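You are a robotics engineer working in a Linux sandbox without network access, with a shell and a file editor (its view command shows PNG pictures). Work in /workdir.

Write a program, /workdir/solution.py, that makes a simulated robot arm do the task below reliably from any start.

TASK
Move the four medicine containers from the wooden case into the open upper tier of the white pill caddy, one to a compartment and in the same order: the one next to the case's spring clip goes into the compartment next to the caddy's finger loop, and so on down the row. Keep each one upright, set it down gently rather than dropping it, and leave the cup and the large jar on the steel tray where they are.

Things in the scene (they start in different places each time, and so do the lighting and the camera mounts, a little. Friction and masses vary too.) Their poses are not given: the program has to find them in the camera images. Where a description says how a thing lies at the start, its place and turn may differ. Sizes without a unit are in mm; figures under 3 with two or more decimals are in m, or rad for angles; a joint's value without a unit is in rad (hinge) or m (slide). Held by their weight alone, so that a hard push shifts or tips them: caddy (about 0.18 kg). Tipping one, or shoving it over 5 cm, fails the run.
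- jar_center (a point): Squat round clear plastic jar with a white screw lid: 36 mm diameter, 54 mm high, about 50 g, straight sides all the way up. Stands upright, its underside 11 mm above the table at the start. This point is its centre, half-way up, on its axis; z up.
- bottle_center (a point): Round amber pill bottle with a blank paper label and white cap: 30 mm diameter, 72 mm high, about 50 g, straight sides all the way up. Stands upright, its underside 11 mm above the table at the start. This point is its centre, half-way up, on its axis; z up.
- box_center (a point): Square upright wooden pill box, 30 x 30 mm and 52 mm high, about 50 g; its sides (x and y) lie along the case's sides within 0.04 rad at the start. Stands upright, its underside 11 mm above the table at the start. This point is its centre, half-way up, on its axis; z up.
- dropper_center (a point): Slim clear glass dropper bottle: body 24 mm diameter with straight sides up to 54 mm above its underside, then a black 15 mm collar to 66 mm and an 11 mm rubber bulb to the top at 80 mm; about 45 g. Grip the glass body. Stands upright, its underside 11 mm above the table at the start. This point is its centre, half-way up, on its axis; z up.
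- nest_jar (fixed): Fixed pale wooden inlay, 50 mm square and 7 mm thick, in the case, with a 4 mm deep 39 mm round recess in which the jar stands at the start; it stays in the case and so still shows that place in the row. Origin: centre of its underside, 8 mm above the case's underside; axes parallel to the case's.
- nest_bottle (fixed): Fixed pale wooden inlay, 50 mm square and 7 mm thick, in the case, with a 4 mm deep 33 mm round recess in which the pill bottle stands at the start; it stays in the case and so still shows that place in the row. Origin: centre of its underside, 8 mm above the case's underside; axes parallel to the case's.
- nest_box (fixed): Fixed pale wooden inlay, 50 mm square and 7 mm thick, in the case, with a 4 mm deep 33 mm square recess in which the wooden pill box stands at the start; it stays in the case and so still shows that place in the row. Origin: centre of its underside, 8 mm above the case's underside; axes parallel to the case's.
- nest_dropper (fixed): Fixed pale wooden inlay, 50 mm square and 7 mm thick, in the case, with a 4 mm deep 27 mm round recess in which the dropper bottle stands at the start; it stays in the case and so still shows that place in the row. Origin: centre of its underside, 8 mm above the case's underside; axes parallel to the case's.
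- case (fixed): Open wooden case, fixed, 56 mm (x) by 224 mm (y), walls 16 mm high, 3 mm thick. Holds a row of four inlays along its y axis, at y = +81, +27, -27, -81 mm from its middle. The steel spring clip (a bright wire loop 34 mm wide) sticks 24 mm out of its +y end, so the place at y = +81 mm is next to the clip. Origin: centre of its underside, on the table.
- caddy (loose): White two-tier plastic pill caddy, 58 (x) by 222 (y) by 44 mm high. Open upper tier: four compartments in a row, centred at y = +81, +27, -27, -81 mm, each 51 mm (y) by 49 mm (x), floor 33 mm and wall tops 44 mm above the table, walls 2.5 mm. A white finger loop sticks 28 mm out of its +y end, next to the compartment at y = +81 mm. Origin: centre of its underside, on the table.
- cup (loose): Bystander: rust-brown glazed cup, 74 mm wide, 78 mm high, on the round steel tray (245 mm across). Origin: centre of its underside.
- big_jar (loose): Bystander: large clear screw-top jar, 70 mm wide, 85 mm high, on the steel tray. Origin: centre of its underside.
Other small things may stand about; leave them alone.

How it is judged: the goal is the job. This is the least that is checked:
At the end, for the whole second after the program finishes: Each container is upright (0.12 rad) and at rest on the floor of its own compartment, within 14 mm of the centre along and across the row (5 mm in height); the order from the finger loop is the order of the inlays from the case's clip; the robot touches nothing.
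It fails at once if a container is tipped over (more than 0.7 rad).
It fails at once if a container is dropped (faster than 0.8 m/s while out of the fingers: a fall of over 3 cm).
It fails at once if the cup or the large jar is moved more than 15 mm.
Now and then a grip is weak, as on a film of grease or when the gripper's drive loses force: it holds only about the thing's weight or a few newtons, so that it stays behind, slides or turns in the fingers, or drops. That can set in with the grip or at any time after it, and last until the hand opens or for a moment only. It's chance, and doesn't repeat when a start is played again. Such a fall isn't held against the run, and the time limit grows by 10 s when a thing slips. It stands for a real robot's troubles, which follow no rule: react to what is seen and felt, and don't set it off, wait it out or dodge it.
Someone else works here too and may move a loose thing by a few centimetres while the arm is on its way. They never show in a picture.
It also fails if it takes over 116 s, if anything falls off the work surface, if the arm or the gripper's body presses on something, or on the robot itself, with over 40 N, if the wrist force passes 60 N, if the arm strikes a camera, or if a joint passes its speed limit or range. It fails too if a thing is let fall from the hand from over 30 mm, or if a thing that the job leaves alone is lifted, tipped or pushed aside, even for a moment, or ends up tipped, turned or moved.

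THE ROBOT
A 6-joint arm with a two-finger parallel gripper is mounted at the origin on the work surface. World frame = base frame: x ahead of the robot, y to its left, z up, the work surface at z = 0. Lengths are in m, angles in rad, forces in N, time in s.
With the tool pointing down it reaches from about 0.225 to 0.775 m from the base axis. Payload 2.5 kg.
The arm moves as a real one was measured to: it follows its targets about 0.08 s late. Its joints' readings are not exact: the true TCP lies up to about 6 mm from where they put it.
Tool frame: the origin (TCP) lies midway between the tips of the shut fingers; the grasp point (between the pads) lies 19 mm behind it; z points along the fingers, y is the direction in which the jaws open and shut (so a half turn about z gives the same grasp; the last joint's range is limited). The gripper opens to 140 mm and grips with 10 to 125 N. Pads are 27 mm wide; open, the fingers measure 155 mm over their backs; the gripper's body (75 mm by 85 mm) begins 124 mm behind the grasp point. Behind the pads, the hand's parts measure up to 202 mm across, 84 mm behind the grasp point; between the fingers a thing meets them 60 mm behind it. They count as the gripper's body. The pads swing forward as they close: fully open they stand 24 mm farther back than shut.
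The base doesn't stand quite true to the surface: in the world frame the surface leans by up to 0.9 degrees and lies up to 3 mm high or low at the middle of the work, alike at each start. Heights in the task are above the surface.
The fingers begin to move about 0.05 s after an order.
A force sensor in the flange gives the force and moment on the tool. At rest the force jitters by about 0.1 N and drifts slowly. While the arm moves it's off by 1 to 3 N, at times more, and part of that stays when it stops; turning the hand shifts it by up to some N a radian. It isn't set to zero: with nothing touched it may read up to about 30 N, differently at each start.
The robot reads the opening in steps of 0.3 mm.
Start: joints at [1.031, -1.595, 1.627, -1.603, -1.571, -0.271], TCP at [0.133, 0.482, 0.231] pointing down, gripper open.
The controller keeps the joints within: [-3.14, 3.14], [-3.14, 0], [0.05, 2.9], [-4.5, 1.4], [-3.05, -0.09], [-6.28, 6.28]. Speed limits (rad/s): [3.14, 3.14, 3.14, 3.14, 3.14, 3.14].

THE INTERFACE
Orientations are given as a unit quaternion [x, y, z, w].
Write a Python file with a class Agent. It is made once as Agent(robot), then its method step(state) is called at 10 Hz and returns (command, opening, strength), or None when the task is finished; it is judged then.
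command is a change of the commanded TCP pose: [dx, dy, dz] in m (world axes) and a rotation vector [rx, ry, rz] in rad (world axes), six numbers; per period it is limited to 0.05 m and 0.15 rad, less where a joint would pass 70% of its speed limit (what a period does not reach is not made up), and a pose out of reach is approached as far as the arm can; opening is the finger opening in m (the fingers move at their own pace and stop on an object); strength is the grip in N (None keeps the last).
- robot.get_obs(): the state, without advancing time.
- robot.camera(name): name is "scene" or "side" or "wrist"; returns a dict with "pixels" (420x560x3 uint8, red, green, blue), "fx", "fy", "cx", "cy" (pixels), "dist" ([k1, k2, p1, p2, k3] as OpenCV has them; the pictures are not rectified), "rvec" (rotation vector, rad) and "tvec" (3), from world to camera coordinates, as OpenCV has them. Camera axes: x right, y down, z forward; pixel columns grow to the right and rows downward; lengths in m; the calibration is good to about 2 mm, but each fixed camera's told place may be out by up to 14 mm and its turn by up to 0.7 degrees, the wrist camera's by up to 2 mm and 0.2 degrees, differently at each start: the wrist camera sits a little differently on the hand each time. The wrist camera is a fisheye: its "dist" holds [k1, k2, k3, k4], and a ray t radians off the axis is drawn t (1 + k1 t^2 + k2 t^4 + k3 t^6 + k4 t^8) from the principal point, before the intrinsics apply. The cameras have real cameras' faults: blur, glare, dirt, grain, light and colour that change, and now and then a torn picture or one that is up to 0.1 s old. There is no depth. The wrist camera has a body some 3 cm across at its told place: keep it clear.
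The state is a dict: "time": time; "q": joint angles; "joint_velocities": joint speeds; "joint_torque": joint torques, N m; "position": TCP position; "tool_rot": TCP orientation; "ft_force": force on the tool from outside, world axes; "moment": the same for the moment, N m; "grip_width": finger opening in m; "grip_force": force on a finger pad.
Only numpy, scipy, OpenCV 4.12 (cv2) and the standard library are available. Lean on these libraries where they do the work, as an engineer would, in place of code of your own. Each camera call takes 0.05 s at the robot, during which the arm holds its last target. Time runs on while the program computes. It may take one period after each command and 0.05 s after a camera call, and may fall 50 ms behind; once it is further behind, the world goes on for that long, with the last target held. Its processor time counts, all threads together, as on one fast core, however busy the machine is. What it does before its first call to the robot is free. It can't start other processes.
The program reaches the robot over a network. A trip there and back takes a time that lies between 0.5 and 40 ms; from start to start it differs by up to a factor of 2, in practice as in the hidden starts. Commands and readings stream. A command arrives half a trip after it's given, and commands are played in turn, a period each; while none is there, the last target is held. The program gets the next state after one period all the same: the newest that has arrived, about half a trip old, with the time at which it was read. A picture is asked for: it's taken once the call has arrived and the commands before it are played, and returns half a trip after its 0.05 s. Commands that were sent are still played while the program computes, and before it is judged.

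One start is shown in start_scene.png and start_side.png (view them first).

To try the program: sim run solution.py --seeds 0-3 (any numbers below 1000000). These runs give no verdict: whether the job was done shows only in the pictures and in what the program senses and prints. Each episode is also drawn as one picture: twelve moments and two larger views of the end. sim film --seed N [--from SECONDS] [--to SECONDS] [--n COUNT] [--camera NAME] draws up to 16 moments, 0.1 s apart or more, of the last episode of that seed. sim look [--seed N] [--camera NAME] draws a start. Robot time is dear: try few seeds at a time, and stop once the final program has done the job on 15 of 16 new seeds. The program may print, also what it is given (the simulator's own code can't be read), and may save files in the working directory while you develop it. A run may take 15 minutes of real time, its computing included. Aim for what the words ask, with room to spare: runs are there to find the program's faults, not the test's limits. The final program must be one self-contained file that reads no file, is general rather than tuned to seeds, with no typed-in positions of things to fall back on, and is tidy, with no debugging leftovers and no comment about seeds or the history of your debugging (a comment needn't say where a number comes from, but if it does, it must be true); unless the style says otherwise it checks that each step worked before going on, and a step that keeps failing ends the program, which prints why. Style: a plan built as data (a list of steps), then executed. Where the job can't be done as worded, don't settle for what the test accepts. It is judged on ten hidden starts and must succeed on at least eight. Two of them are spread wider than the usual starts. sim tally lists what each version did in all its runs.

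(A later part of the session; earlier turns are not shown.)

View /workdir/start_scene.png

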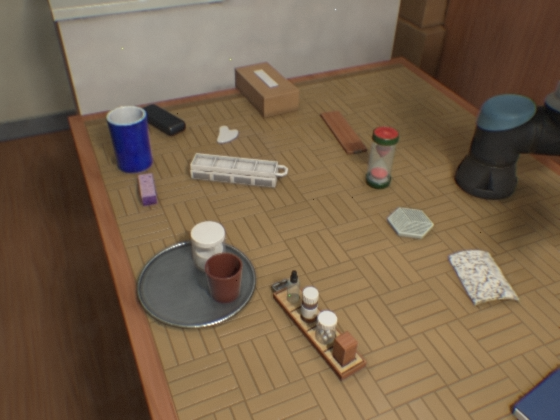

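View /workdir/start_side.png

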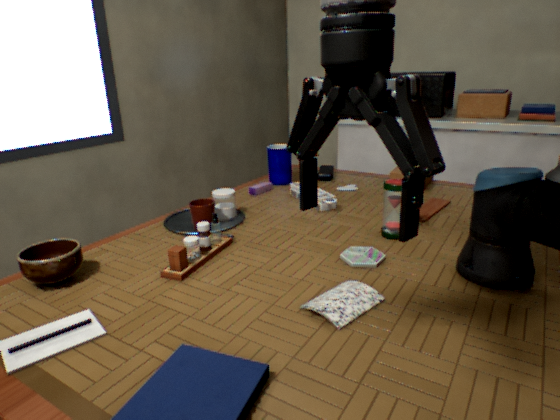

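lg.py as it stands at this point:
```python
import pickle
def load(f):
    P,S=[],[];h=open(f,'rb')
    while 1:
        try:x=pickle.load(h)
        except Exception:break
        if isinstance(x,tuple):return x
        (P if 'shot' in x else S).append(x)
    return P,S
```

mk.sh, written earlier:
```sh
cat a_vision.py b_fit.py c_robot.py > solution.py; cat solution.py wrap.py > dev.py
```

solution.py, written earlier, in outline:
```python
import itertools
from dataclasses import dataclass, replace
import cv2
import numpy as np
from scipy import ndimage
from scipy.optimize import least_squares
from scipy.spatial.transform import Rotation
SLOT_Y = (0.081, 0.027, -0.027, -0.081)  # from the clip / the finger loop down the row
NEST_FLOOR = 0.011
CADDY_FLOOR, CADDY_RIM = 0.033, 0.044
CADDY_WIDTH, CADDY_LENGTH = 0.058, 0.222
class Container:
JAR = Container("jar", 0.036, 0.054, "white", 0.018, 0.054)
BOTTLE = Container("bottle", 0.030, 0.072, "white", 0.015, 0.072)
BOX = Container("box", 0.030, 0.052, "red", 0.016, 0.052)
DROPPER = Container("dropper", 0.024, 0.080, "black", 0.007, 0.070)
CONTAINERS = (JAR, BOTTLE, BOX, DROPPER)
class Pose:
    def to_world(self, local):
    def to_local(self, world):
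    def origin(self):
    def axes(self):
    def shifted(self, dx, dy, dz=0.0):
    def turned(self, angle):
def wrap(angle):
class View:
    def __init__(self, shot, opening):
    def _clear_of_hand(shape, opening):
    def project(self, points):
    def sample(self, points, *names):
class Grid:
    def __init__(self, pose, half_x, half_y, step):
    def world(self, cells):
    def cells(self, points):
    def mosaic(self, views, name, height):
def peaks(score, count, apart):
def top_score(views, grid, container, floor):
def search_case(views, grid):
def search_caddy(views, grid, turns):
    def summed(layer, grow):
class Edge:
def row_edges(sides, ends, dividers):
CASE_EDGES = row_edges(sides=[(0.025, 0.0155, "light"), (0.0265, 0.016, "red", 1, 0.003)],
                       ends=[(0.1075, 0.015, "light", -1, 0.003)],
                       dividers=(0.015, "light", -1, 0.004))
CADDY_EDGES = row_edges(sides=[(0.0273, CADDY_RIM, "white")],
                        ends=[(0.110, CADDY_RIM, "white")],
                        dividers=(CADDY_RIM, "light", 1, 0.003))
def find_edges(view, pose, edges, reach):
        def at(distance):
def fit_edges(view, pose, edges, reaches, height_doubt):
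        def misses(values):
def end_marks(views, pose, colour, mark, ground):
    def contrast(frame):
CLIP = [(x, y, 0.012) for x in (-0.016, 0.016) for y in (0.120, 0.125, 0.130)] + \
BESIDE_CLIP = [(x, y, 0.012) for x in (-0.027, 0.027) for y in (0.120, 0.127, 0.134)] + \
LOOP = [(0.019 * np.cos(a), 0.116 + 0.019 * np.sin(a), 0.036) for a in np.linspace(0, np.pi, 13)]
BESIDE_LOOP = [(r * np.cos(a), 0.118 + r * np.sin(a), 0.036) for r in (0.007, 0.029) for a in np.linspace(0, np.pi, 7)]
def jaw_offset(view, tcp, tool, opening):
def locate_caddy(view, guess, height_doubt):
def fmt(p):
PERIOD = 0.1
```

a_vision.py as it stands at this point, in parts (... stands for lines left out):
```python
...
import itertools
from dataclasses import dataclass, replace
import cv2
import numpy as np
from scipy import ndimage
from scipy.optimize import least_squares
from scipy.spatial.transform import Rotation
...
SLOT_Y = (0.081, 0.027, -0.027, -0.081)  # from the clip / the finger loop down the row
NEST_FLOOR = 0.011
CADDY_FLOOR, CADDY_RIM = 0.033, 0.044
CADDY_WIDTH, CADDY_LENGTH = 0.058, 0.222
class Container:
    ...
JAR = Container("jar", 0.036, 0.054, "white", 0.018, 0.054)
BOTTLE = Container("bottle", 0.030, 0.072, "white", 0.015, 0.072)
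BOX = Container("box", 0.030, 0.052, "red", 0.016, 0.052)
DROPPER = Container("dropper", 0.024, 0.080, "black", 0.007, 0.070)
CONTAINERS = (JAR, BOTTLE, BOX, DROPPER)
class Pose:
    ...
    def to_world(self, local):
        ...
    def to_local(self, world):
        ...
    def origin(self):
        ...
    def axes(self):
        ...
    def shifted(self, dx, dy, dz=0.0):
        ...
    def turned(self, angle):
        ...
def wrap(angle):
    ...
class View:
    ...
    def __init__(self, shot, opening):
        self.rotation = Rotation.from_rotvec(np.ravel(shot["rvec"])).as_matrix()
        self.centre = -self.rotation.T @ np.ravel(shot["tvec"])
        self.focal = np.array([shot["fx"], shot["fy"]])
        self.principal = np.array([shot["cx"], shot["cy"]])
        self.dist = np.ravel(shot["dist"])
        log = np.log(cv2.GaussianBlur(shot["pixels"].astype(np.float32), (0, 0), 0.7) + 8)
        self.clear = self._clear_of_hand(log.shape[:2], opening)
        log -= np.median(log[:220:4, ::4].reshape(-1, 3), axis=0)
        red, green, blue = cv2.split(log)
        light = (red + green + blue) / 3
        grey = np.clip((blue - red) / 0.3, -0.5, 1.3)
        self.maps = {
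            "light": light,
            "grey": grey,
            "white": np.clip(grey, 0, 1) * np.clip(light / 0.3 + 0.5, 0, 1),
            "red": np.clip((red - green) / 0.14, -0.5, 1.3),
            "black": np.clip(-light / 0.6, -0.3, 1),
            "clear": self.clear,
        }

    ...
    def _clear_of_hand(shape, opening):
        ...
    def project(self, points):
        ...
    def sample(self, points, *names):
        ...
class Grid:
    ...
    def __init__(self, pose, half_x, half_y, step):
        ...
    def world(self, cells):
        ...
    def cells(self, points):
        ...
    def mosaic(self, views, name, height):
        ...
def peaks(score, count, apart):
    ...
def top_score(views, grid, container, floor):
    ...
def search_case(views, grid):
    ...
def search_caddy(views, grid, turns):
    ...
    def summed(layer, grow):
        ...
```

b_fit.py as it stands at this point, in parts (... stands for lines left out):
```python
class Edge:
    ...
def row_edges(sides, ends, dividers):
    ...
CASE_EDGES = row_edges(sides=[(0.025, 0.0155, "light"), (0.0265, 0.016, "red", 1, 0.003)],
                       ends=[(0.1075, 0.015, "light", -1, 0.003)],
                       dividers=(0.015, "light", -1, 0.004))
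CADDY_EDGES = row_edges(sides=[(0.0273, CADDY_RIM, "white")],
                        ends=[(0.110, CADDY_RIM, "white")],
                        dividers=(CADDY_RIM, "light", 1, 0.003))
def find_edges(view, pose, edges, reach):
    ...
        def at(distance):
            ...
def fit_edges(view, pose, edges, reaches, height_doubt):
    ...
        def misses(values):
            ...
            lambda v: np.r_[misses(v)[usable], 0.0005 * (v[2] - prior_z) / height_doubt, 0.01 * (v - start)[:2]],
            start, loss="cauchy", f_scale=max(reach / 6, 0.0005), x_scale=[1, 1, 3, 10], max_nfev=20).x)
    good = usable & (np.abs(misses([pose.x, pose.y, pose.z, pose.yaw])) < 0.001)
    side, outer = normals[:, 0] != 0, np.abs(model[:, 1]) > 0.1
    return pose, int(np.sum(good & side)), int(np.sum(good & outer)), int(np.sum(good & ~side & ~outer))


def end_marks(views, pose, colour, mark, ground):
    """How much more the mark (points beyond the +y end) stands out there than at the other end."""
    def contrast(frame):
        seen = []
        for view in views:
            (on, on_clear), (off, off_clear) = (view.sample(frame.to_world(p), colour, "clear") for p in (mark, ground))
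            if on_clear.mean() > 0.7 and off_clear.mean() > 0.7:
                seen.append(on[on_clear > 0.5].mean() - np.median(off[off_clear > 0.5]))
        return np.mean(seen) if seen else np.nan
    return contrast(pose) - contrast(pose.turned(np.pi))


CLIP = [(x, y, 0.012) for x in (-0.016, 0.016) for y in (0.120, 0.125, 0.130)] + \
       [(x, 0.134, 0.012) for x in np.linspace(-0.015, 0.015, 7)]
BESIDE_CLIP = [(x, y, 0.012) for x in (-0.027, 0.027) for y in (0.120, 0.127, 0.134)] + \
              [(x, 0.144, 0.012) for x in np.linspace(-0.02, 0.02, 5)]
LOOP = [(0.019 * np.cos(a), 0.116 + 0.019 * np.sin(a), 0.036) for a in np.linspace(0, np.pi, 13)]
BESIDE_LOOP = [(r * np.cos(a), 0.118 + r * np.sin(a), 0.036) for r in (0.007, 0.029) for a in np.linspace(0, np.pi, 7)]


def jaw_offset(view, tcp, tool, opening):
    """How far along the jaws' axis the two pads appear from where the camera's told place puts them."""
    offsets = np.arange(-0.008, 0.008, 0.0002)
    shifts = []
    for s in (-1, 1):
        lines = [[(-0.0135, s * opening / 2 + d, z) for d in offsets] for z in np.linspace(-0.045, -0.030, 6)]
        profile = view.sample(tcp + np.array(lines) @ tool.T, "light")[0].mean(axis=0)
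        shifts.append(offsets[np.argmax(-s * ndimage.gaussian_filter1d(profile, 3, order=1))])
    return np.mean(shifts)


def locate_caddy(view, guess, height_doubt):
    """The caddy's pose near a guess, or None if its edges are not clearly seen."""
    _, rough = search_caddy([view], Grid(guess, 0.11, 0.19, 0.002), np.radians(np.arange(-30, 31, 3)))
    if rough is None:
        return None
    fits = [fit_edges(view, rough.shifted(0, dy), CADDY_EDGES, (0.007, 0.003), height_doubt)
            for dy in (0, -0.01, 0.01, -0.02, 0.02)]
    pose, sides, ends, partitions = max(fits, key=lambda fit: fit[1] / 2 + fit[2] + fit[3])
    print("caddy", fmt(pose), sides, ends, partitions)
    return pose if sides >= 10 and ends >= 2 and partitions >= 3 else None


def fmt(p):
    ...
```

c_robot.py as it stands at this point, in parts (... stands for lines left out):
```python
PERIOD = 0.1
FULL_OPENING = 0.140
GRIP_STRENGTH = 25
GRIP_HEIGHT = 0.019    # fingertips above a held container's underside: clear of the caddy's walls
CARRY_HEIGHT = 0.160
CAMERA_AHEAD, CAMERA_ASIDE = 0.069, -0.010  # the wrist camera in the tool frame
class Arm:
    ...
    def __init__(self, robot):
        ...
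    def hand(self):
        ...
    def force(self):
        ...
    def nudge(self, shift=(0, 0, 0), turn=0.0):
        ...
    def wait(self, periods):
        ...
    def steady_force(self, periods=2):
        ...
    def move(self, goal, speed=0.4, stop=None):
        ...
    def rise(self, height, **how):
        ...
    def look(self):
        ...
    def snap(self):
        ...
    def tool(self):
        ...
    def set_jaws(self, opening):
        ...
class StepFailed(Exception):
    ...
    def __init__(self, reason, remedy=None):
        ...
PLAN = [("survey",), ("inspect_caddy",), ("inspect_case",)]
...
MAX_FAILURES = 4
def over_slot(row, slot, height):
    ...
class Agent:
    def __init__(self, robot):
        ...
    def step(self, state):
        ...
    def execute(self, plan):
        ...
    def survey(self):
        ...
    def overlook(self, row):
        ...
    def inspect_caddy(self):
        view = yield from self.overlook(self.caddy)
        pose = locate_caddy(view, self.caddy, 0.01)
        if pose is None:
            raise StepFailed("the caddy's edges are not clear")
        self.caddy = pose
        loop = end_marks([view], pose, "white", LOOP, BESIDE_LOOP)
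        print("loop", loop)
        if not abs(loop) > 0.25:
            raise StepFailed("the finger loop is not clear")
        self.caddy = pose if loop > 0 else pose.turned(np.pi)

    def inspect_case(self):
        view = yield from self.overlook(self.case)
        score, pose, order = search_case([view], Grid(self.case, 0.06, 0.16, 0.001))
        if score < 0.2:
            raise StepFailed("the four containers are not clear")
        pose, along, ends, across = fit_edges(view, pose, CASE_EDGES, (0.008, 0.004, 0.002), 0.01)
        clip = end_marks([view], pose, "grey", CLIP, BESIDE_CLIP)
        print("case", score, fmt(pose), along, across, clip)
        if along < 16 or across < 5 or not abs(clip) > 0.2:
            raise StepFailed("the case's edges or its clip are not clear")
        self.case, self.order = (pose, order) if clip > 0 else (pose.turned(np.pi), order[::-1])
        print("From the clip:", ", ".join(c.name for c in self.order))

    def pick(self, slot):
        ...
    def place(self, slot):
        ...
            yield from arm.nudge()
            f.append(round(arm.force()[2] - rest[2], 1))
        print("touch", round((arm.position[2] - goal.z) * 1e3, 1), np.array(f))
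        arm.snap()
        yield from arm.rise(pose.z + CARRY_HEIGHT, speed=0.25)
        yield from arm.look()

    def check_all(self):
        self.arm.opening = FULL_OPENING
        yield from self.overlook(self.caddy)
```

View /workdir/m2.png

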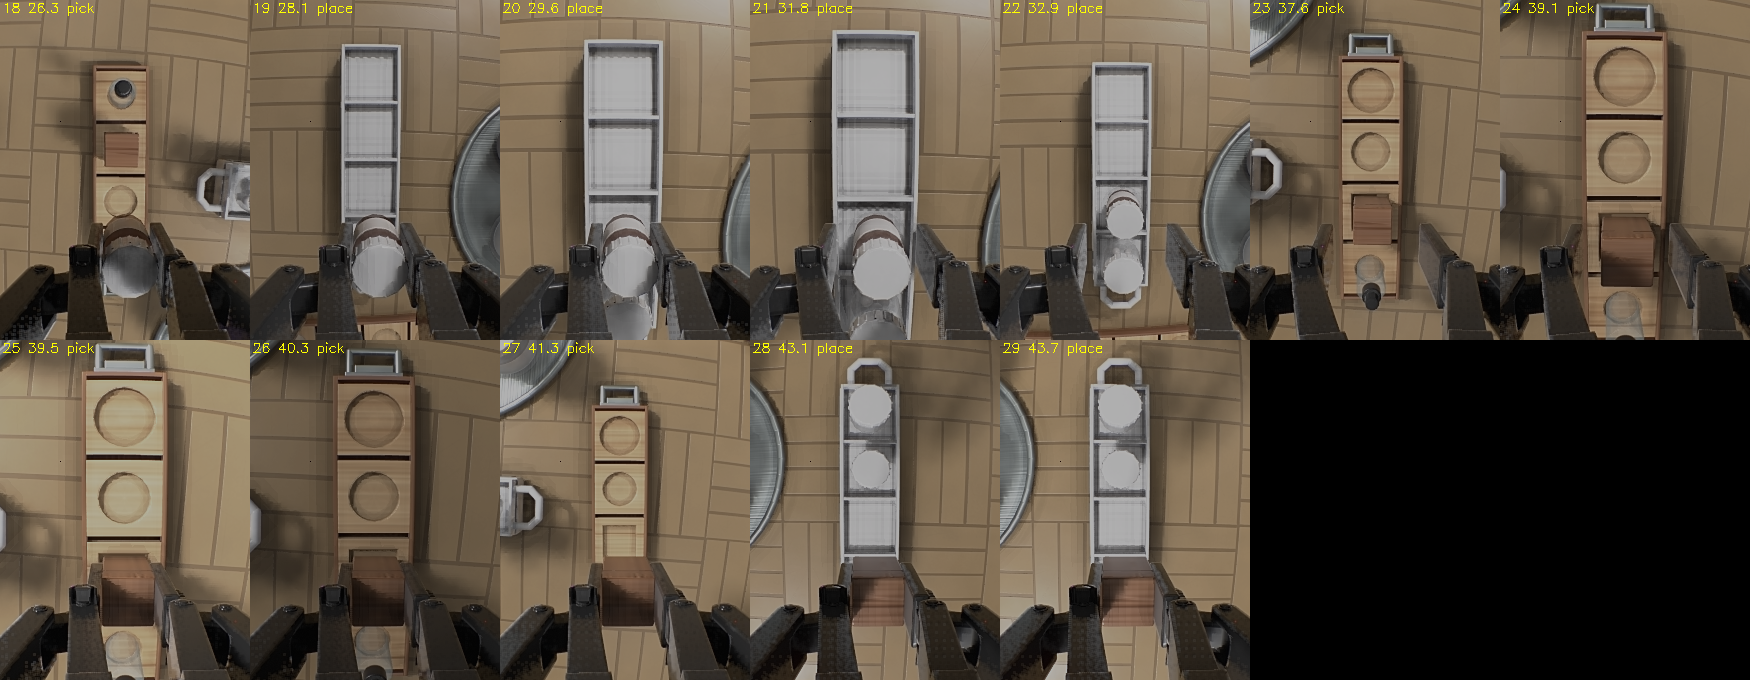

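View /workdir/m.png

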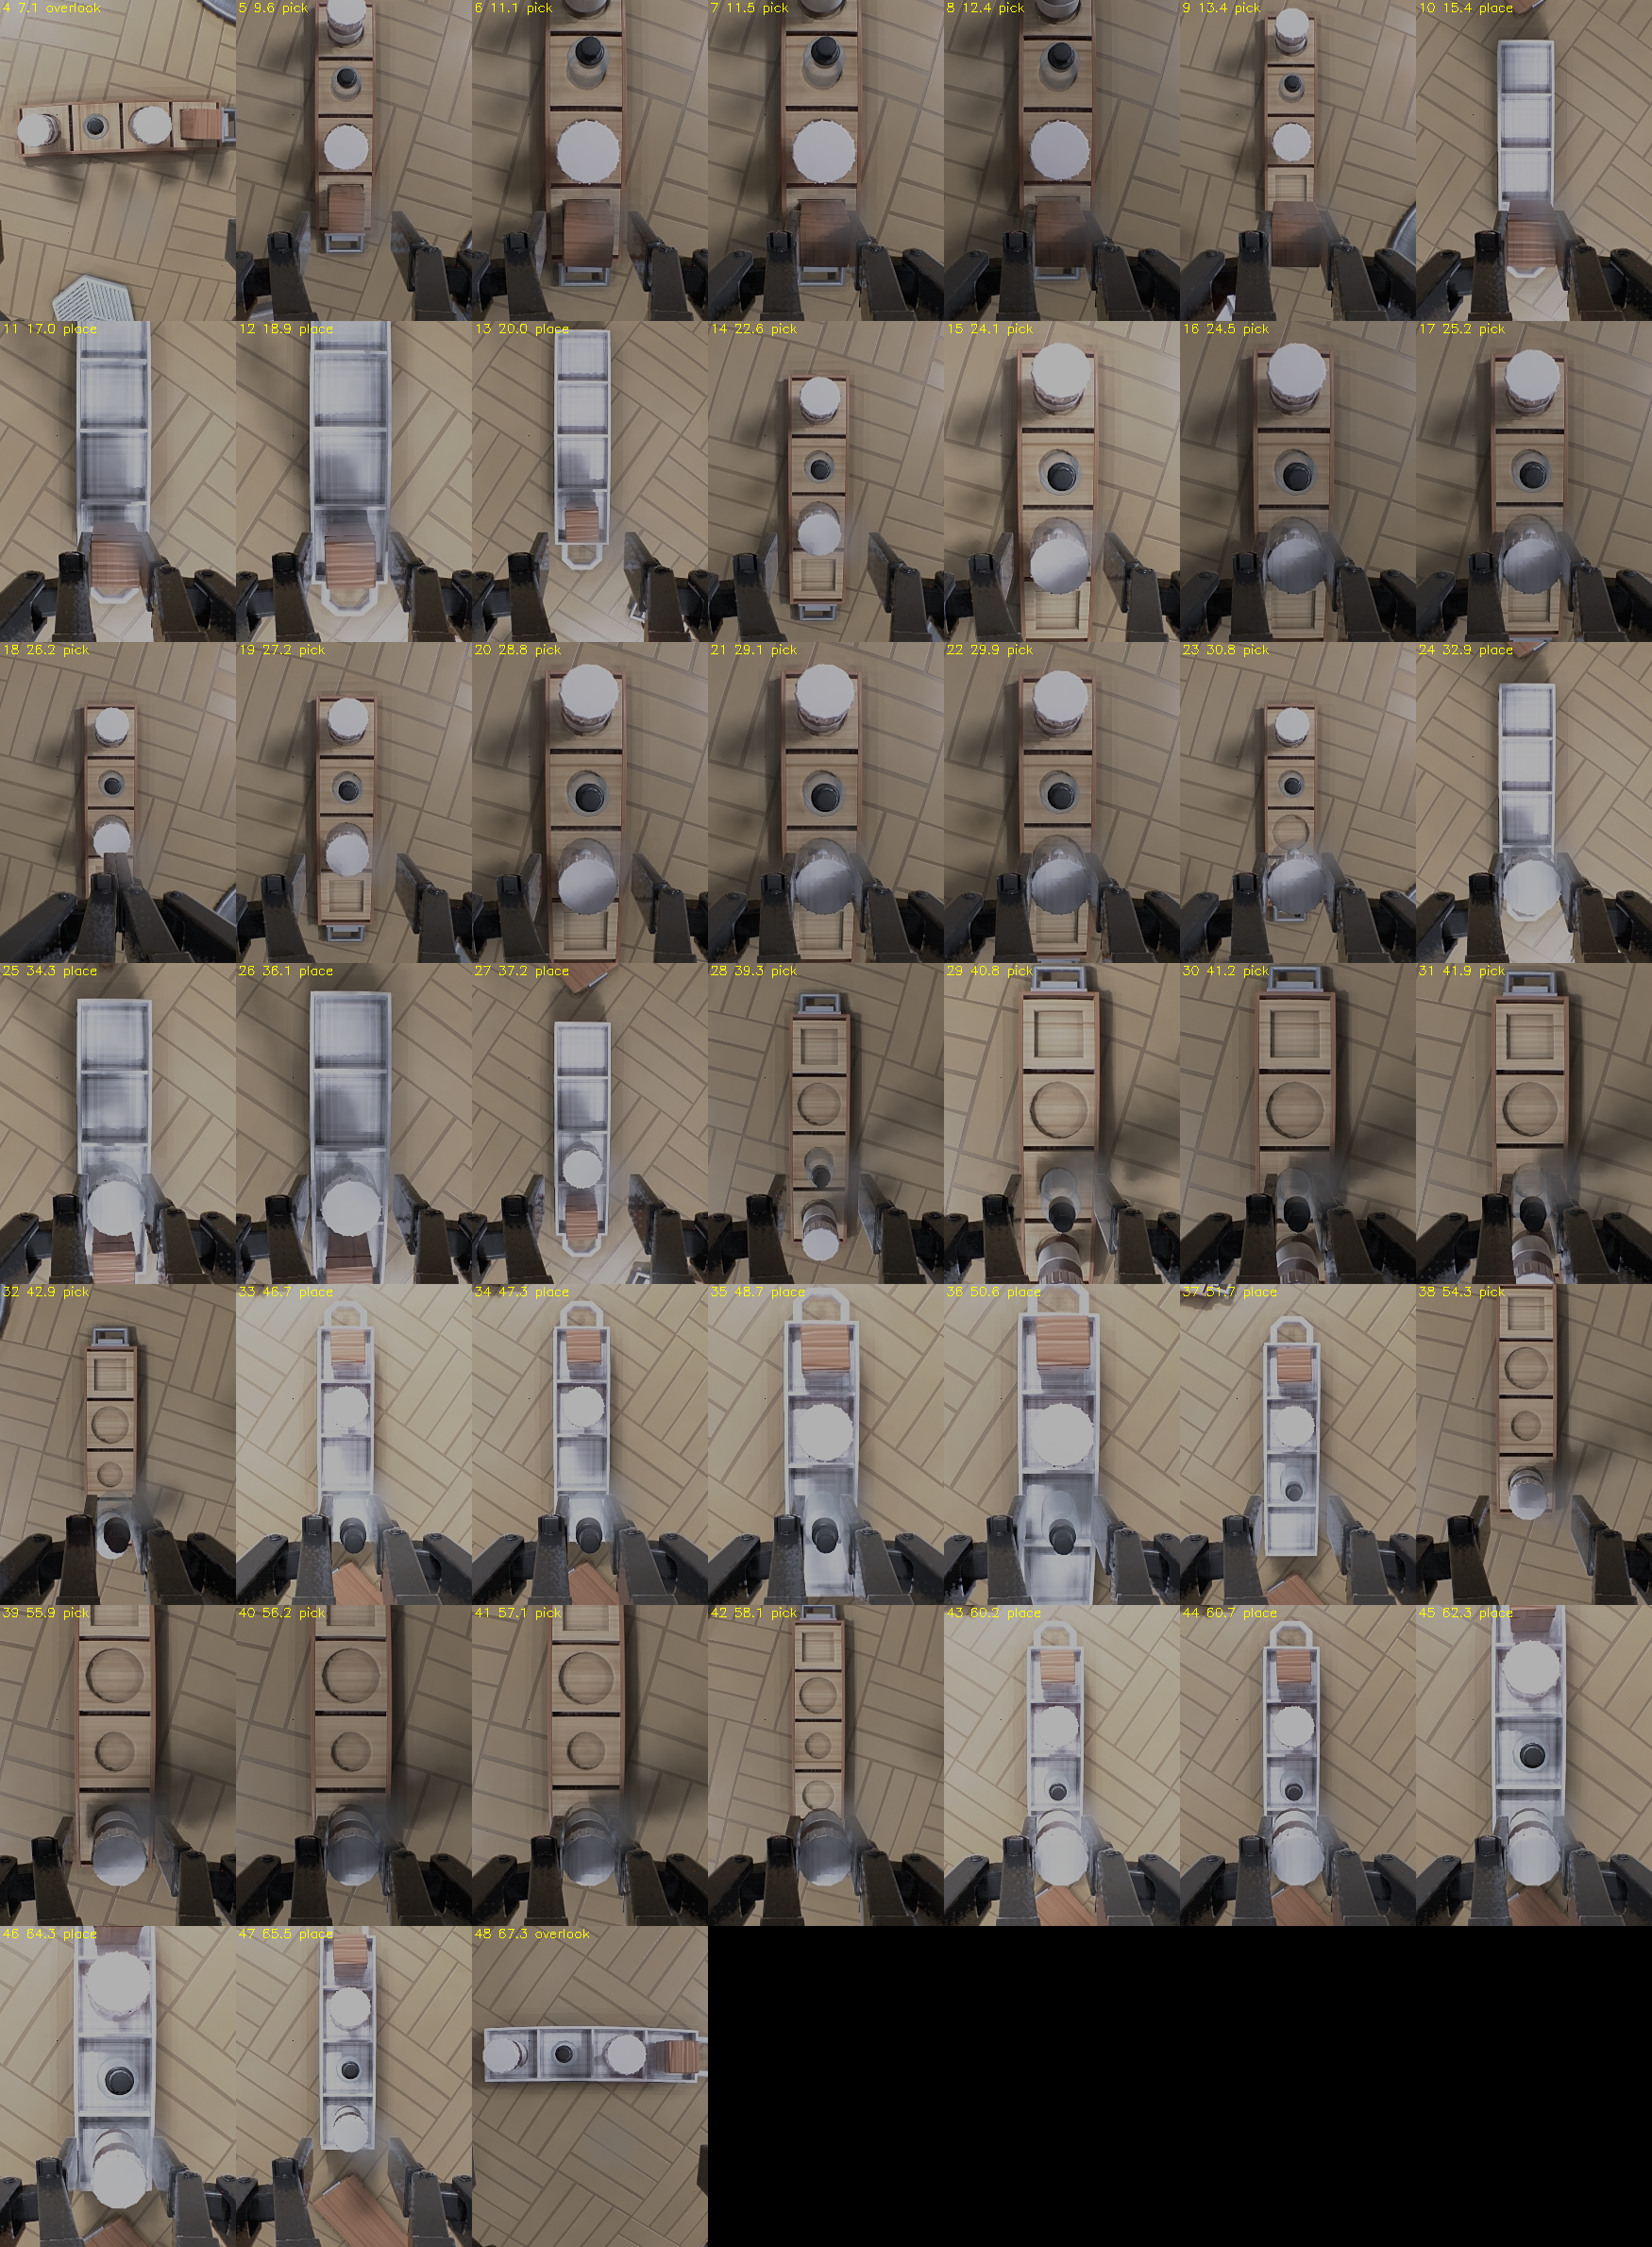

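```bash
cd /workdir; python3 -c "
from lg import load
import numpy as np
np.set_printoptions(precision=2,suppress=True)
P,S=load('log/215659_15634.pkl')
for s in S:
    if 24<s['time']<26.4 or 29<s['time']<31 or 34.4<s['time']<36.3: print(round(s['time'],2),round(s['position'][2]*1e3,1),round(s['grip_width']*1e3,1),round(s['grip_force'],1),s['ft_force'])
for i in (10,24,33,34,43,44,4,48):
    a=P[i]['shot']['pixels'];L=np.log(a[:220].astype(float)+8);L-=np.median(L.reshape(-1,3),0)
    print(i,np.median(a[:220].reshape(-1,3),0),a.max(),np.percentile(L[...,2]-L[...,0],[90,95,98,99]),np.percentile(L.mean(2),[95,98,99]))
"; sim film --seed 15 --from 24.8 --to 26.3 --n 16 --camera side
```

```text
24.1 38.2 60.0 0.0 [-5.16 -3.15  8.38]
24.26 38.2 50.0 0.0 [-5.39 -3.28  8.48]
24.36 38.4 34.7 24.7 [-5.99 -3.36  9.79]
24.46 38.4 34.7 24.7 [-5.76 -3.23 10.5 ]
24.61 38.5 34.7 24.6 [-5.55 -3.54  7.26]
24.71 39.8 34.7 24.6 [-4.98 -2.6   7.64]
24.81 43.1 34.7 24.6 [-4.39 -3.59  6.59]
24.91 47.0 34.7 24.6 [-4.62 -3.62  7.52]
25.01 49.5 34.7 24.6 [-4.4  -3.31  7.44]
25.11 50.1 34.7 24.6 [-4.5  -3.05  7.14]
25.21 50.2 34.7 24.6 [-4.52 -2.91  7.14]
25.36 50.8 35.6 4.3 [-5.43 -3.14  6.98]
25.46 54.4 35.6 3.2 [-4.48 -2.46  7.42]
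25.56 64.2 35.6 2.5 [-4.89 -3.25  8.18]
25.66 81.4 12.0 0.0 [-4.77 -3.1   6.5 ]
25.76 103.4 0.0 0.0 [-5.4  -3.71  7.01]
25.86 126.5 0.0 0.0 [-5.66 -3.76  7.42]
25.96 146.6 0.0 0.0 [-5.22 -2.93  7.62]
26.06 160.4 0.0 0.0 [-5.47 -3.18  9.33]
26.16 167.0 0.0 0.0 [-4.53 -3.47  8.25]
26.31 168.7 10.0 0.0 [-4.74 -3.03  7.89]
29.02 38.4 34.7 24.7 [-5.53 -3.71  9.57]
29.12 38.4 34.7 24.7 [-5.32 -3.51 10.44]
29.27 38.5 34.7 24.6 [-5.47 -3.55  7.62]
29.37 39.9 34.7 24.6 [-5.54 -3.89  6.99]
29.47 43.1 34.7 24.6 [-4.72 -3.34  7.79]
29.57 47.0 34.7 24.6 [-5.53 -2.67  7.11]
29.67 49.5 34.7 24.6 [-5.32 -4.11  7.87]
29.77 50.2 34.7 24.6 [-5.06 -3.68  7.35]
29.87 50.2 34.7 24.6 [-5.1  -3.63  7.66]
30.02 50.8 34.7 24.6 [-5.   -3.02  7.81]
30.12 54.4 34.7 24.6 [-5.08 -3.61  6.64]
30.22 64.2 34.7 24.6 [-5.6  -3.79  5.64]
30.32 81.3 34.7 24.6 [-4.72 -3.53  7.14]
30.42 103.4 34.7 24.6 [-5.   -3.85  7.69]
30.52 126.4 34.7 24.6 [-4.85 -3.09  6.9 ]
30.62 146.6 34.7 24.6 [-5.92 -4.57  7.62]
30.72 160.4 34.7 24.6 [-4.79 -2.84  8.6 ]
30.82 166.9 34.7 24.6 [-5.71 -3.7   7.5 ]
30.98 168.6 34.7 24.6 [-5.41 -3.42  7.42]
34.48 78.9 34.7 24.5 [-7.12 -5.58  8.76]
34.58 78.1 34.7 24.5 [-7.02 -5.85  8.68]
34.67 75.7 34.7 24.5 [-6.42 -5.99  8.  ]
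34.77 71.6 34.7 24.5 [-5.76 -6.52  7.21]
34.88 67.2 34.7 24.5 [-5.78 -5.31  8.34]
34.98 63.9 34.7 24.5 [-6.71 -5.15  8.23]
35.08 62.3 34.7 24.5 [-6.74 -5.65  7.93]
35.17 61.9 34.7 24.5 [-6.9  -5.56  7.69]
35.27 61.9 34.7 24.5 [-7.04 -5.71  7.95]
35.38 61.6 34.7 24.5 [-6.82 -5.31  8.09]
35.48 60.6 34.7 24.5 [-5.87 -5.36  8.07]
35.58 59.6 34.7 24.5 [-6.23 -5.17  8.37]
35.67 58.8 34.7 25.3 [-7.99 -5.31 17.55]
35.77 58.2 44.8 0.0 [-6.57 -5.19  8.14]
35.88 57.9 55.9 0.0 [-6.24 -5.39  8.63]
35.98 57.9 55.9 0.0 [-6.59 -5.42  8.87]
36.08 57.9 55.9 0.0 [-6.34 -5.36  8.67]
36.23 58.4 55.9 0.0 [-6.42 -5.74  9.1 ]
10 [140. 125. 107.] 177 [0.27 0.31 0.35 0.37] [0.32 0.34 0.34]
24 [149. 134. 114.] 177 [0.26 0.31 0.35 0.36] [0.27 0.28 0.28]
33 [173. 164. 149.] 177 [0.14 0.15 0.2  0.21] [0.09 0.09 0.09]
34 [159. 146. 125.] 177 [0.23 0.27 0.31 0.33] [0.2  0.21 0.21]
43 [171. 162. 143.] 177 [0.17 0.19 0.23 0.25] [0.11 0.11 0.11]
44 [150. 134. 115.] 177 [0.26 0.32 0.35 0.37] [0.25 0.27 0.28]
4 [158. 144. 124.] 177 [0.13 0.23 0.35 0.38] [0.14 0.21 0.21]
48 [123. 111.  97.] 177 [0.25 0.3  0.33 0.35] [0.42 0.45 0.45]
picture: /workdir/pics/part_1_15.png
```

```bash
cd /workdir; cat > ed.py <<'E'
def sub(f,a,b):
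    s=open(f).read(); assert a in s,(f,a); open(f,'w').write(s.replace(a,b))
def between(f,a,b,new):
    s=open(f).read(); i=s.index(a); j=s.index(b,i) if b else len(s); open(f,'w').write(s[:i]+new+s[j:])
E
python3 - <<'E'
from ed import *
between('a_vision.py','        grey = np.clip','            "red"','''        contrast = np.clip(np.percentile((blue - red)[:220:2, ::2], 99) / 0.36, 0.45, 1)  # glare lowers it
        brightest = np.clip(np.percentile(light[:220:2, ::2], 99), 0.06, 0.4)
        grey = np.clip((blue - red) / (0.3 * contrast), -0.5, 1.3)
        self.maps = {
            "light": light,
            "grey": grey,
            "white": np.clip(grey, 0, 1) * np.clip(light / 0.3 + 1.1 - 1.5 * brightest, 0, 1),
''')
between('b_fit.py','def end_marks','CLIP = ','''def mark_contrast(view, pose, colour, mark, ground):
    """How much the points of a mark stand out from the ground beside them; nan if out of view."""
    (on, on_clear), (off, off_clear) = (view.sample(pose.to_world(p), colour, "clear") for p in (mark, ground))
    if on_clear.mean() < 0.7 or off_clear.mean() < 0.5:
        return np.nan
    return on[on_clear > 0.5].mean() - np.median(off[off_clear > 0.5])


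def marked_end(view, pose, *mark):
    """Positive if the mark is at the +y end of the row, negative if it is at the other."""
    return mark_contrast(view, pose, *mark) - mark_contrast(view, pose.turned(np.pi), *mark)


''')
between('b_fit.py','CLIP = ','def jaw_offset','''CLIP = ("grey",
        [(x, y, 0.012) for x in (-0.016, 0.016) for y in (0.120, 0.125, 0.130)]
        + [(x, 0.134, 0.012) for x in np.linspace(-0.015, 0.015, 7)],
        [(x, y, 0.012) for x in (-0.027, 0.027) for y in (0.120, 0.127, 0.134)]
        + [(x, 0.144, 0.012) for x in np.linspace(-0.02, 0.02, 5)])
LOOP = ("white",
        [(0.019 * np.cos(a), 0.117 + 0.019 * np.sin(a), 0.038) for a in np.linspace(0, np.pi, 13)],
        [(r * np.cos(a), 0.118 + r * np.sin(a), 0.038) for r in (0.007, 0.029) for a in np.linspace(0, np.pi, 7)])


''')
between('b_fit.py','    fits = [fit','def fmt','''    best, best_score = None, 0
    for dy in (0, -0.01, 0.01, -0.02, 0.02):
        pose, sides, ends, partitions = fit_edges(view, rough.shifted(0, dy), CADDY_EDGES, (0.007, 0.003), height_doubt)
        ends += 3 * (mark_contrast(view, pose, *LOOP) > 0.4)  # a container may hide the wall at this end
        if sides >= 10 and ends >= 2 and partitions >= 3 and sides / 2 + ends + partitions > best_score:
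            best, best_score = pose, sides / 2 + ends + partitions
    return best


''')
sub('c_robot.py','end_marks([view], pose, "white", LOOP, BESIDE_LOOP)','marked_end(view, pose, *LOOP)')
sub('c_robot.py','end_marks([view], pose, "grey", CLIP, BESIDE_CLIP)','marked_end(view, pose, *CLIP)')
between('c_robot.py','    def pick','    def check_all','''    def weak(self):
        return self.arm.state["grip_force"] < 0.5 * GRIP_STRENGTH

    def carry(self, goal, speed):
        if not (yield from self.arm.move(goal, speed, self.weak)):
            print("WEAK at", self.arm.state["time"], "since grip", self.arm.state["time"] - self.t0, self.arm.position)
            self.arm.strength = 125
            for _ in range(8):
                yield from self.arm.nudge()
                print("  ", self.arm.state["grip_width"], self.arm.state["grip_force"])
            self.arm.strength = GRIP_STRENGTH
            self.arm.snap()
            yield from self.arm.move(goal, speed)

    def pick(self, slot):
        arm, container = self.arm, self.order[slot]
        arm.opening = container.width + 0.024
        flip = np.pi * (abs(wrap(self.case.yaw - self.caddy.yaw)) > np.pi / 2)
        yield from arm.move(over_slot(self.case, slot, CARRY_HEIGHT).turned(flip))
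        yield from arm.rise(self.case.z + 0.11)
        view = yield from arm.look()
        pose, along, ends, across = fit_edges(view, self.case, CASE_EDGES, (0.007, 0.003), 0.001)
        print("case", fmt(pose), along, ends, across)
        if along < 10 or across + ends < 3:
            raise StepFailed("the case's edges are not clear")
        goal = over_slot(pose, slot, NEST_FLOOR + GRIP_HEIGHT).turned(flip)
        yield from arm.move(replace(goal, z=arm.position[2] - 0.01))
        for dz in (0.028, 0.016, 0.008):
            yield from arm.move(goal.shifted(0, 0, dz), speed=0.12)
            yield from arm.look()
        yield from arm.move(goal, speed=0.12)
        yield from arm.set_jaws(0)
        self.t0 = arm.state["time"]
        arm.snap()
        yield from self.carry(replace(goal, z=self.case.z + CARRY_HEIGHT), speed=0.2)
        arm.snap()
        if arm.state["grip_width"] < container.width - 0.005:
            raise StepFailed("lost")

    def place(self, slot):
        arm, container = self.arm, self.order[slot]
        yield from self.carry(over_slot(self.caddy, slot, CARRY_HEIGHT), 0.4)
        view = yield from arm.look()
        if arm.state["grip_width"] < container.width - 0.005:
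            print("DROPPED"); arm.opening = FULL_OPENING
            yield from arm.rise(0.25)
            yield from arm.look()
            return
        pose, along, ends, across = fit_edges(view, self.caddy, CADDY_EDGES, (0.006, 0.003), 0.001)
        print("high", fmt(pose), along, ends, across)
        if along < 10 or ends + across < 3:
            yield from arm.move(over_slot(self.caddy, slot, CARRY_HEIGHT).shifted(abs(SLOT_Y[slot]) - 0.045, 0))
            pose = locate_caddy((yield from arm.look()), self.caddy, 0.001)
            self.caddy = pose or self.caddy
            raise StepFailed("the caddy has moved")
        self.caddy = pose
        yield from self.carry(over_slot(pose, slot, CADDY_RIM + GRIP_HEIGHT + 0.012), speed=0.2)
        view = yield from arm.look()
        pose, along, ends, across = fit_edges(view, pose, CADDY_EDGES, (0.005, 0.002), 0.001)
        goal = over_slot(pose, slot, CADDY_FLOOR + GRIP_HEIGHT)
        yield from self.carry(replace(goal, z=goal.z + 0.007), speed=0.06)
        rest = yield from arm.steady_force()
        while arm.position[2] > goal.z - 0.006 and arm.force()[2] - rest[2] < 2.5:
            yield from arm.nudge((0, 0, -0.001))
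        print("touch", round((arm.position[2] - goal.z) * 1e3, 1), round(arm.force()[2] - rest[2], 1))
        yield from arm.set_jaws(container.width + 0.02)
        yield from arm.rise(pose.z + CARRY_HEIGHT, speed=0.25)
        yield from arm.look()

''')
E
sh mk.sh; cat > t4.py <<'E'
from solution import *
from lg import load
import glob
for f in sorted(glob.glob('log/2156*')):
  P,S=load(f)
  for i,p in enumerate(P):
    if 'place' in p['stack'] and p['state']['position'][2]>.14 and p['state']['grip_width']<.04:
        r=locate_caddy(View(p['shot'],p['state']['grip_width']),Pose(**p['caddy']).shifted(.02,.02),.001);print(f,i,r and fmt(r))
E
python3 t4.py; sim run dev.py --seeds 16-23 | cut -c1-200 | grep -v "^    [0-9.]* ('"
```

```text
log/215659_15631.pkl 10 (array([422.4, 277.1,   8.9]), np.float64(-2.401))
log/215659_15631.pkl 19 (array([422.4, 276.9,   9. ]), np.float64(-2.399))
log/215659_15631.pkl 28 (array([426. , 279.2,   8.3]), np.float64(-2.405))
log/215659_15631.pkl 37 (array([426.2, 279.3,   7.7]), np.float64(-2.405))
log/215659_15632.pkl 10 (array([601.3,  85.1,   6.8]), np.float64(-3.106))
log/215659_15632.pkl 19 (array([601.3,  85.1,   6.8]), np.float64(-3.109))
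log/215659_15632.pkl 28 (array([600.8,  84.6,   6.9]), np.float64(-3.103))
log/215659_15632.pkl 29 (array([600.8,  84.4,   6.8]), np.float64(-3.102))
log/215659_15632.pkl 30 (array([600.8,  84.5,   6.9]), np.float64(-3.102))
log/215659_15632.pkl 31 (array([600.8,  84.4,   6.8]), np.float64(-3.102))
log/215659_15634.pkl 10 (array([ 425.5, -206.5,    4.5]), np.float64(-0.953))
log/215659_15634.pkl 24 (array([ 425.3, -206.6,    4.2]), np.float64(-0.955))
log/215659_15634.pkl 33 (array([ 420.4, -202.6,    8.2]), np.float64(-0.955))
log/215659_15634.pkl 34 (array([ 420.6, -202.4,    6.7]), np.float64(-0.957))
log/215659_15634.pkl 43 (array([ 420. , -202.8,   10. ]), np.float64(-0.955))
log/215659_15634.pkl 44 (array([ 420.2, -202.7,    8.7]), np.float64(-0.955))
log/215660_15635.pkl 10 (array([587.6,  85.7,   6.1]), np.float64(1.376))
log/215660_15635.pkl 19 (array([587.5,  86.4,   6.1]), np.float64(1.375))
log/215660_15635.pkl 28 (array([587.8,  84.3,   4.7]), np.float64(1.374))
log/215660_15635.pkl 37 (array([587.6,  84.2,   4. ]), np.float64(1.377))
seed 16: ran (64.65 s, 0.45 s of it while the program computed)
  peaks (forces smoothed over 0.04 s; joint_speed as a share of its limit): {'wrist_N': 15.4, 'joint_speed': 0.55}; upsets: ['caddy was moved 20 mm at 5.4 s']
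  printed:
    log/215950_26696.pkl
    [np.float64(-0.0007000000000000127), np.float64(-0.0007000000000000127), np.float64(-0.0006000000000000128)] 0.27788192 0.6917285919189453
    loop 0.95462954
    case 0.5717983 (array([ 584.9, -169.4,    5.6]), np.float64(2.203)) 39 12 -0.639339
    From the clip: box, dropper, bottle, jar
    case (array([ 585.8, -171.7,    5.1]), np.float64(-0.937)) 27 5 5
    high (array([442. , 243.5,  10.8]), np.float64(2.235)) 16 5 11
    touch -2.0 9.6
    case (array([ 585. , -171.5,    5.1]), np.float64(-0.939)) 36 5 10
    high (array([442.5, 243.3,  10.6]), np.float64(2.241)) 13 5 8
    touch -2.0 7.1
    case (array([ 584.8, -170.5,    5.6]), np.float64(-0.941)) 32 5 10
    high (array([444. , 244.1,   7.5]), np.float64(2.24)) 12 3 8
    touch 1.0 14.8
    case (array([ 583.9, -170.6,    7.6]), np.float64(-0.939)) 25 5 6
    high (array([444.8, 243.8,   7.3]), np.float64(2.242)) 20 2 8
    touch 3.0 10.8
    63.3 s: all four containers stand in the caddy.
seed 17: ran (27.72 s, 0.39 s of it while the program computed)
  peaks (forces smoothed over 0.04 s; joint_speed as a share of its limit): {'wrist_N': 16.89, 'joint_speed': 0.69}
  printed:
    log/215951_26697.pkl
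    [np.float64(-0.0005000000000000126), np.float64(-0.0005000000000000126), np.float64(-0.0005000000000000126)] 0.46161193 0.6265283226966858
    loop 0.97907907
    case 0.5436099 (array([528.3, 191. ,   8.7]), np.float64(-0.814)) 29 12 0.8368858
    From the clip: jar, bottle, box, dropper
    case (array([525.7, 189.2,   8.1]), np.float64(-0.814)) 32 3 12
    high (array([ 445.6, -256.7,    5. ]), np.float64(0.712)) 20 5 12
    touch -1.0 14.7
    22.8 s: pick 1 failed: the arm stays 7 mm short of its target
    24.0 s: pick 1 failed: the arm stays 7 mm short of its target
    25.2 s: pick 1 failed: the arm stays 7 mm short of its target
    26.4 s: pick 1 failed: the arm stays 7 mm short of its target
    Giving up: this step keeps failing.
seed 18: ran (34.76 s, 0.41 s of it while the program computed)
  peaks (forces smoothed over 0.04 s; joint_speed as a share of its limit): {'wrist_N': 7.15, 'joint_speed': 0.43}; upsets: ['caddy was moved 35 mm at 5.6 s']
  printed:
    log/215951_26695.pkl
    [np.float64(-0.00020000000000001354), np.float64(-0.00020000000000001354), np.float64(-1.3444106938820255e-17)] 0.4741247 0.5964629650115967
    loop 0.8661525
    case 0.61375046 (array([ 613.8, -117.6,    6.4]), np.float64(0.537)) 37 12 -0.77195954
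    From the clip: bottle, jar, dropper, box
    case (array([ 612.7, -118.9,    6.8]), np.float64(-2.601)) 27 5 4
    high (array([547.9, 260.7,   5.8]), np.float64(0.499)) 19 5 12
    touch 2.0 7.1
    case (array([ 613.4, -117.8,    6.4]), np.float64(-2.606)) 35 5 9
    high (array([548.1, 260.2,   5.5]), np.float64(0.497)) 7 5 8
    30.1 s: place 1 failed: the caddy has moved
    high (array([548.3, 260.1,   5.6]), np.float64(0.497)) 7 5 8
    31.2 s: place 1 failed: the caddy has moved
    high (array([548.1, 260.1,   5.6]), np.float64(0.496)) 7 5 8
    32.3 s: place 1 failed: the caddy has moved
    high (array([548.2, 260.1,   5.6]), np.float64(0.496)) 7 5 8
    33.4 s: place 1 failed: the caddy has moved
    Giving up: this step keeps failing.
seed 19: ran (65.73 s, 0.45 s of it while the program computed)
  peaks (forces smoothed over 0.04 s; joint_speed as a share of its limit): {'wrist_N': 14.94, 'joint_speed': 0.42}
  printed:
    log/215950_26699.pkl
    [np.float64(-0.0015000000000000113), np.float64(-0.0015000000000000113), np.float64(-0.0015000000000000113)] 0.46838996 0.6360588669776917
    loop 0.949293
    case 0.5406855 (array([ 533.8, -171.4,    4.9]), np.float64(0.395)) 42 12 -0.78990513
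    From the clip: dropper, bottle, jar, box
    case (array([ 532. , -173.4,    3.2]), np.float64(-2.748)) 28 5 6
    high (array([430.7, 241. ,   6. ]), np.float64(0.252)) 16 5 12
    touch 1.0 11.3
    case (array([ 532.8, -172.9,    3.9]), np.float64(-2.746)) 37 5 7
    high (array([430.3, 240.2,   6. ]), np.float64(0.256)) 13 5 8
    touch 2.0 9.8
    case (array([ 533.5, -170.9,    4.4]), np.float64(-2.749)) 35 5 10
    high (array([429.4, 240.5,   6.4]), np.float64(0.257)) 14 5 8
    touch 0.0 12.8
    case (array([ 534. , -169.7,    6.1]), np.float64(-2.747)) 24 5 6
    high (array([428.9, 239.3,   8.5]), np.float64(0.258)) 20 5 6
    touch -1.0 7.0
    64.4 s: all four containers stand in the caddy.
seed 20: ran (50.41 s, 0.32 s of it while the program computed)
  peaks (forces smoothed over 0.04 s; joint_speed as a share of its limit): {'wrist_N': 17.09, 'joint_speed': 0.4}; upsets: ['caddy was moved 26 mm at 5.1 s']
  printed:
    log/216001_30028.pkl
    [np.float64(-0.0002000000000000131), np.float64(-0.0005000000000000126), np.float64(-0.0002000000000000131)] 0.5286482 0.6574138402938843
    loop 1.0041852
    case 0.6057464 (array([ 466.6, -282.2,    5.7]), np.float64(0.16)) 48 12 0.92743284
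    From the clip: box, jar, bottle, dropper
    case (array([ 467.9, -281.5,    6.2]), np.float64(0.163)) 31 5 4
    high (array([411.2, 189. ,   8.2]), np.float64(3.067)) 14 5 12
    touch -2.0 14.8
    case (array([ 466.6, -282.3,    5.8]), np.float64(0.161)) 40 5 8
    WEAK at 27.5083 since grip 1.1499999999999986 [ 0.46229542 -0.25562172  0.1657268 ]
       0.03058 123.78488481044769
       0.03058 123.78985315561295
       0.03058 123.79269897937775
       0.03058 123.79280000925064
       0.03058 123.79343837499619
       0.03058 123.79328817129135
       0.03058 123.79361629486084
       0.03058 123.79349023103714
    28.7 s: pick 1 failed: lost
    case (array([ 466.6, -282.2,    6.1]), np.float64(0.161)) 36 5 10
    WEAK at 33.575 since grip 0.15000000000000568 [ 0.46228267 -0.25556192  0.03762   ]
       0.0 0.0
       0.0 0.0
       0.0 0.0
       0.0 0.0
       0.0 0.0
       0.0 0.0
       0.0 0.0
       0.0 0.0
    35.5 s: pick 1 failed: lost
    case (array([ 466.6, -282.2,    6.1]), np.float64(0.161)) 36 5 10
    WEAK at 40.3417 since grip 0.15840000000000032 [ 0.46227282 -0.25555438  0.03759747]
       0.0 0.0
       0.0 0.0
       0.0 0.0
       0.0 0.0
       0.0 0.0
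       0.0 0.0
       0.0 0.0
       0.0 0.0
    42.3 s: pick 1 failed: lost
    case (array([ 466.6, -282.2,    6. ]), np.float64(0.161)) 36 5 10
    WEAK at 47.1083 since grip 0.158299999999997 [ 0.4622832  -0.2555646   0.03756605]
       0.0 0.0
       0.0 0.0
       0.0 0.0
       0.0 0.0
       0.0 0.0
       0.0 0.0
       0.0 0.0
       0.0 0.0
    49.1 s: pick 1 failed: lost
    Giving up: this step keeps failing.
seed 21: ran (70.04 s, 0.42 s of it while the program computed)
  peaks (forces smoothed over 0.04 s; joint_speed as a share of its limit): {'wrist_N': 11.7, 'joint_speed': 0.46}
  printed:
    log/216021_31694.pkl
    [np.float64(-1.3444106938820255e-17), np.float64(-1.3444106938820255e-17), np.float64(-1.3444106938820255e-17)] 0.4892209 0.6027144193649292
    loop -0.99067193
    case 0.5749368 (array([515. , 214. ,   8.4]), np.float64(-2.561)) 37 12 0.8095968
    From the clip: jar, box, bottle, dropper
    case (array([512.2, 212.2,   7.6]), np.float64(-2.563)) 34 3 12
    high (array([ 549.8, -206.5,    2.5]), np.float64(-2.417)) 20 5 12
    touch 0.0 9.2
    case (array([512.9, 213.3,   7.7]), np.float64(-2.563)) 33 10 11
    high (array([ 550.5, -205.8,    2.7]), np.float64(-2.418)) 14 5 8
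    touch -0.0 8.3
    case (array([514.6, 211.8,   8.7]), np.float64(-2.562)) 33 9 10
    WEAK at 45.7167 since grip 5.9084 [ 0.53257903 -0.18478212  0.16268139]
       0.029745999999999998 7.88780003786087
       0.029745999999999998 7.869796603918076
       0.029745999999999998 7.868767529726028
       0.029745999999999998 7.868550270795822
       0.029745999999999998 7.868510484695435
       0.029745999999999998 7.86920964717865
       0.029745999999999998 7.869022786617279
       0.029745999999999998 7.8691282868385315
    high (array([ 553. , -206.7,    2.6]), np.float64(-2.417)) 13 3 8
    WEAK at 47.2167 since grip 7.4084 [ 0.532683   -0.18559313  0.16125288]
       0.029745999999999998 7.869656682014465
       0.029745999999999998 7.8700438141822815
       0.029745999999999998 7.870543152093887
       0.029745999999999998 7.870544046163559
       0.029745999999999998 7.870746552944183
       0.029745999999999998 7.870466709136963
       0.029745999999999998 7.870147526264191
       0.029745999999999998 7.870337069034576
    WEAK at 49.325 since grip 9.5167 [ 0.53512648 -0.18649171  0.07718401]
       0.029745999999999998 7.875151634216309
       0.029745999999999998 7.875209301710129
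       0.029745999999999998 7.874781489372253
       0.029745999999999998 7.875203043222427
       0.029745999999999998 7.875275015830994
       0.029745999999999998 7.875085473060608
       0.029745999999999998 7.875032275915146
       0.029745999999999998 7.875082343816757
    touch -6.0 1.0
    case (array([515.1, 212.8,   8.4]), np.float64(-2.564)) 34 5 12
    high (array([ 554. , -205.9,    4.2]), np.float64(-2.419)) 17 2 11
    touch -2.0 10.4
    68.7 s: all four containers stand in the caddy.
seed 22: ran (34.06 s, 0.32 s of it while the program computed)
  peaks (forces smoothed over 0.04 s; joint_speed as a share of its limit): {'wrist_N': 7.47, 'joint_speed': 0.49}
  printed:
    log/216069_3313.pkl
    [np.float64(0.0002999999999999856), np.float64(0.0007999999999999843), np.float64(0.0005999999999999855)] 0.5181737 0.6376270055770874
    loop 0.9962789
    case 0.65754217 (array([563.3, -76. ,   4.1]), np.float64(-2.16)) 46 12 -0.83645415
    From the clip: dropper, bottle, jar, box
    case (array([562.9, -73.8,   4.7]), np.float64(0.981)) 47 7 12
    high (array([520.7, 151.4,   5.2]), np.float64(2.134)) 17 5 12
    touch -3.0 6.3
    case (array([562.3, -74.8,   4.4]), np.float64(0.981)) 48 10 10
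    high (array([520.9, 151.3,   4.9]), np.float64(2.134)) 7 5 8
    29.4 s: place 1 failed: the caddy has moved
    high (array([520.9, 151.3,   5. ]), np.float64(2.133)) 7 5 8
    30.5 s: place 1 failed: the caddy has moved
    high (array([520.9, 151.3,   5. ]), np.float64(2.133)) 7 5 8
    31.6 s: place 1 failed: the caddy has moved
    high (array([520.9, 151.3,   4.9]), np.float64(2.133)) 7 5 8
    32.7 s: place 1 failed: the caddy has moved
    Giving up: this step keeps failing.
seed 23: ran (49.75 s, 0.49 s of it while the program computed)
  peaks (forces smoothed over 0.04 s; joint_speed as a share of its limit): {'wrist_N': 9.79, 'joint_speed': 0.53}; upsets: ['caddy was moved 27 mm at 5.0 s']
  printed:
    log/216069_3345.pkl
    [np.float64(-0.00010000000000001414), np.float64(-0.00020000000000001397), np.float64(9.999999999998638e-05)] 0.56817615 0.6529161334037781
    loop -0.97848743
    case 0.6881099 (array([577.5,  78.1,   8.1]), np.float64(-2.412)) 41 12 0.95736545
    From the clip: dropper, box, jar, bottle
    case (array([577.1,  76.6,   7. ]), np.float64(-2.411)) 39 7 12
    high (array([646.4, -83. ,   4. ]), np.float64(-1.755)) 18 5 11
    touch -1.0 8.5
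    case (array([577.9,  77.7,   7.2]), np.float64(-2.41)) 37 9 11
    WEAK at 27.025 since grip 2.1083 [ 0.67296691 -0.0879458   0.16397143]
       0.025019999999999997 127.10634465140174
       0.025019999999999997 127.10871241250061
       0.025019999999999997 127.10886734892483
       0.025019999999999997 127.10992035852541
       0.025019999999999997 127.1101259880561
       0.025019999999999997 127.1093601362918
       0.025019999999999997 127.10942454466931
       0.025019999999999997 127.11062724387375
    high (array([646.6, -82.3,   4.3]), np.float64(-1.752)) 14 5 8
    touch 4.0 9.5
    case (array([577.6,  78.6,   8. ]), np.float64(-2.413)) 38 7 10
    high (array([646. , -80.9,   4.2]), np.float64(-1.767)) 9 5 8
    45.1 s: place 2 failed: the caddy has moved
    high (array([646. , -80.7,   4.1]), np.float64(-1.755)) 8 5 8
    46.2 s: place 2 failed: the caddy has moved
    high (array([645.9, -80.5,   4.2]), np.float64(-1.759)) 9 5 6
    47.3 s: place 2 failed: the caddy has moved
    high (array([645.9, -80.6,   4.1]), np.float64(-1.755)) 9 5 7
    48.4 s: place 2 failed: the caddy has moved
    Giving up: this step keeps failing.
seed 16 drawn, picture: /workdir/pics/film_24_16.png
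seed 17 drawn, picture: /workdir/pics/film_24_17.png
seed 18 drawn, picture: /workdir/pics/film_24_18.png
seed 19 drawn, picture: /workdir/pics/film_24_19.png
seed 20 drawn, picture: /workdir/pics/film_24_20.png
seed 21 drawn, picture: /workdir/pics/film_24_21.png
seed 22 drawn, picture: /workdir/pics/film_24_22.png
seed 23 drawn, picture: /workdir/pics/film_24_23.png
8 run
```

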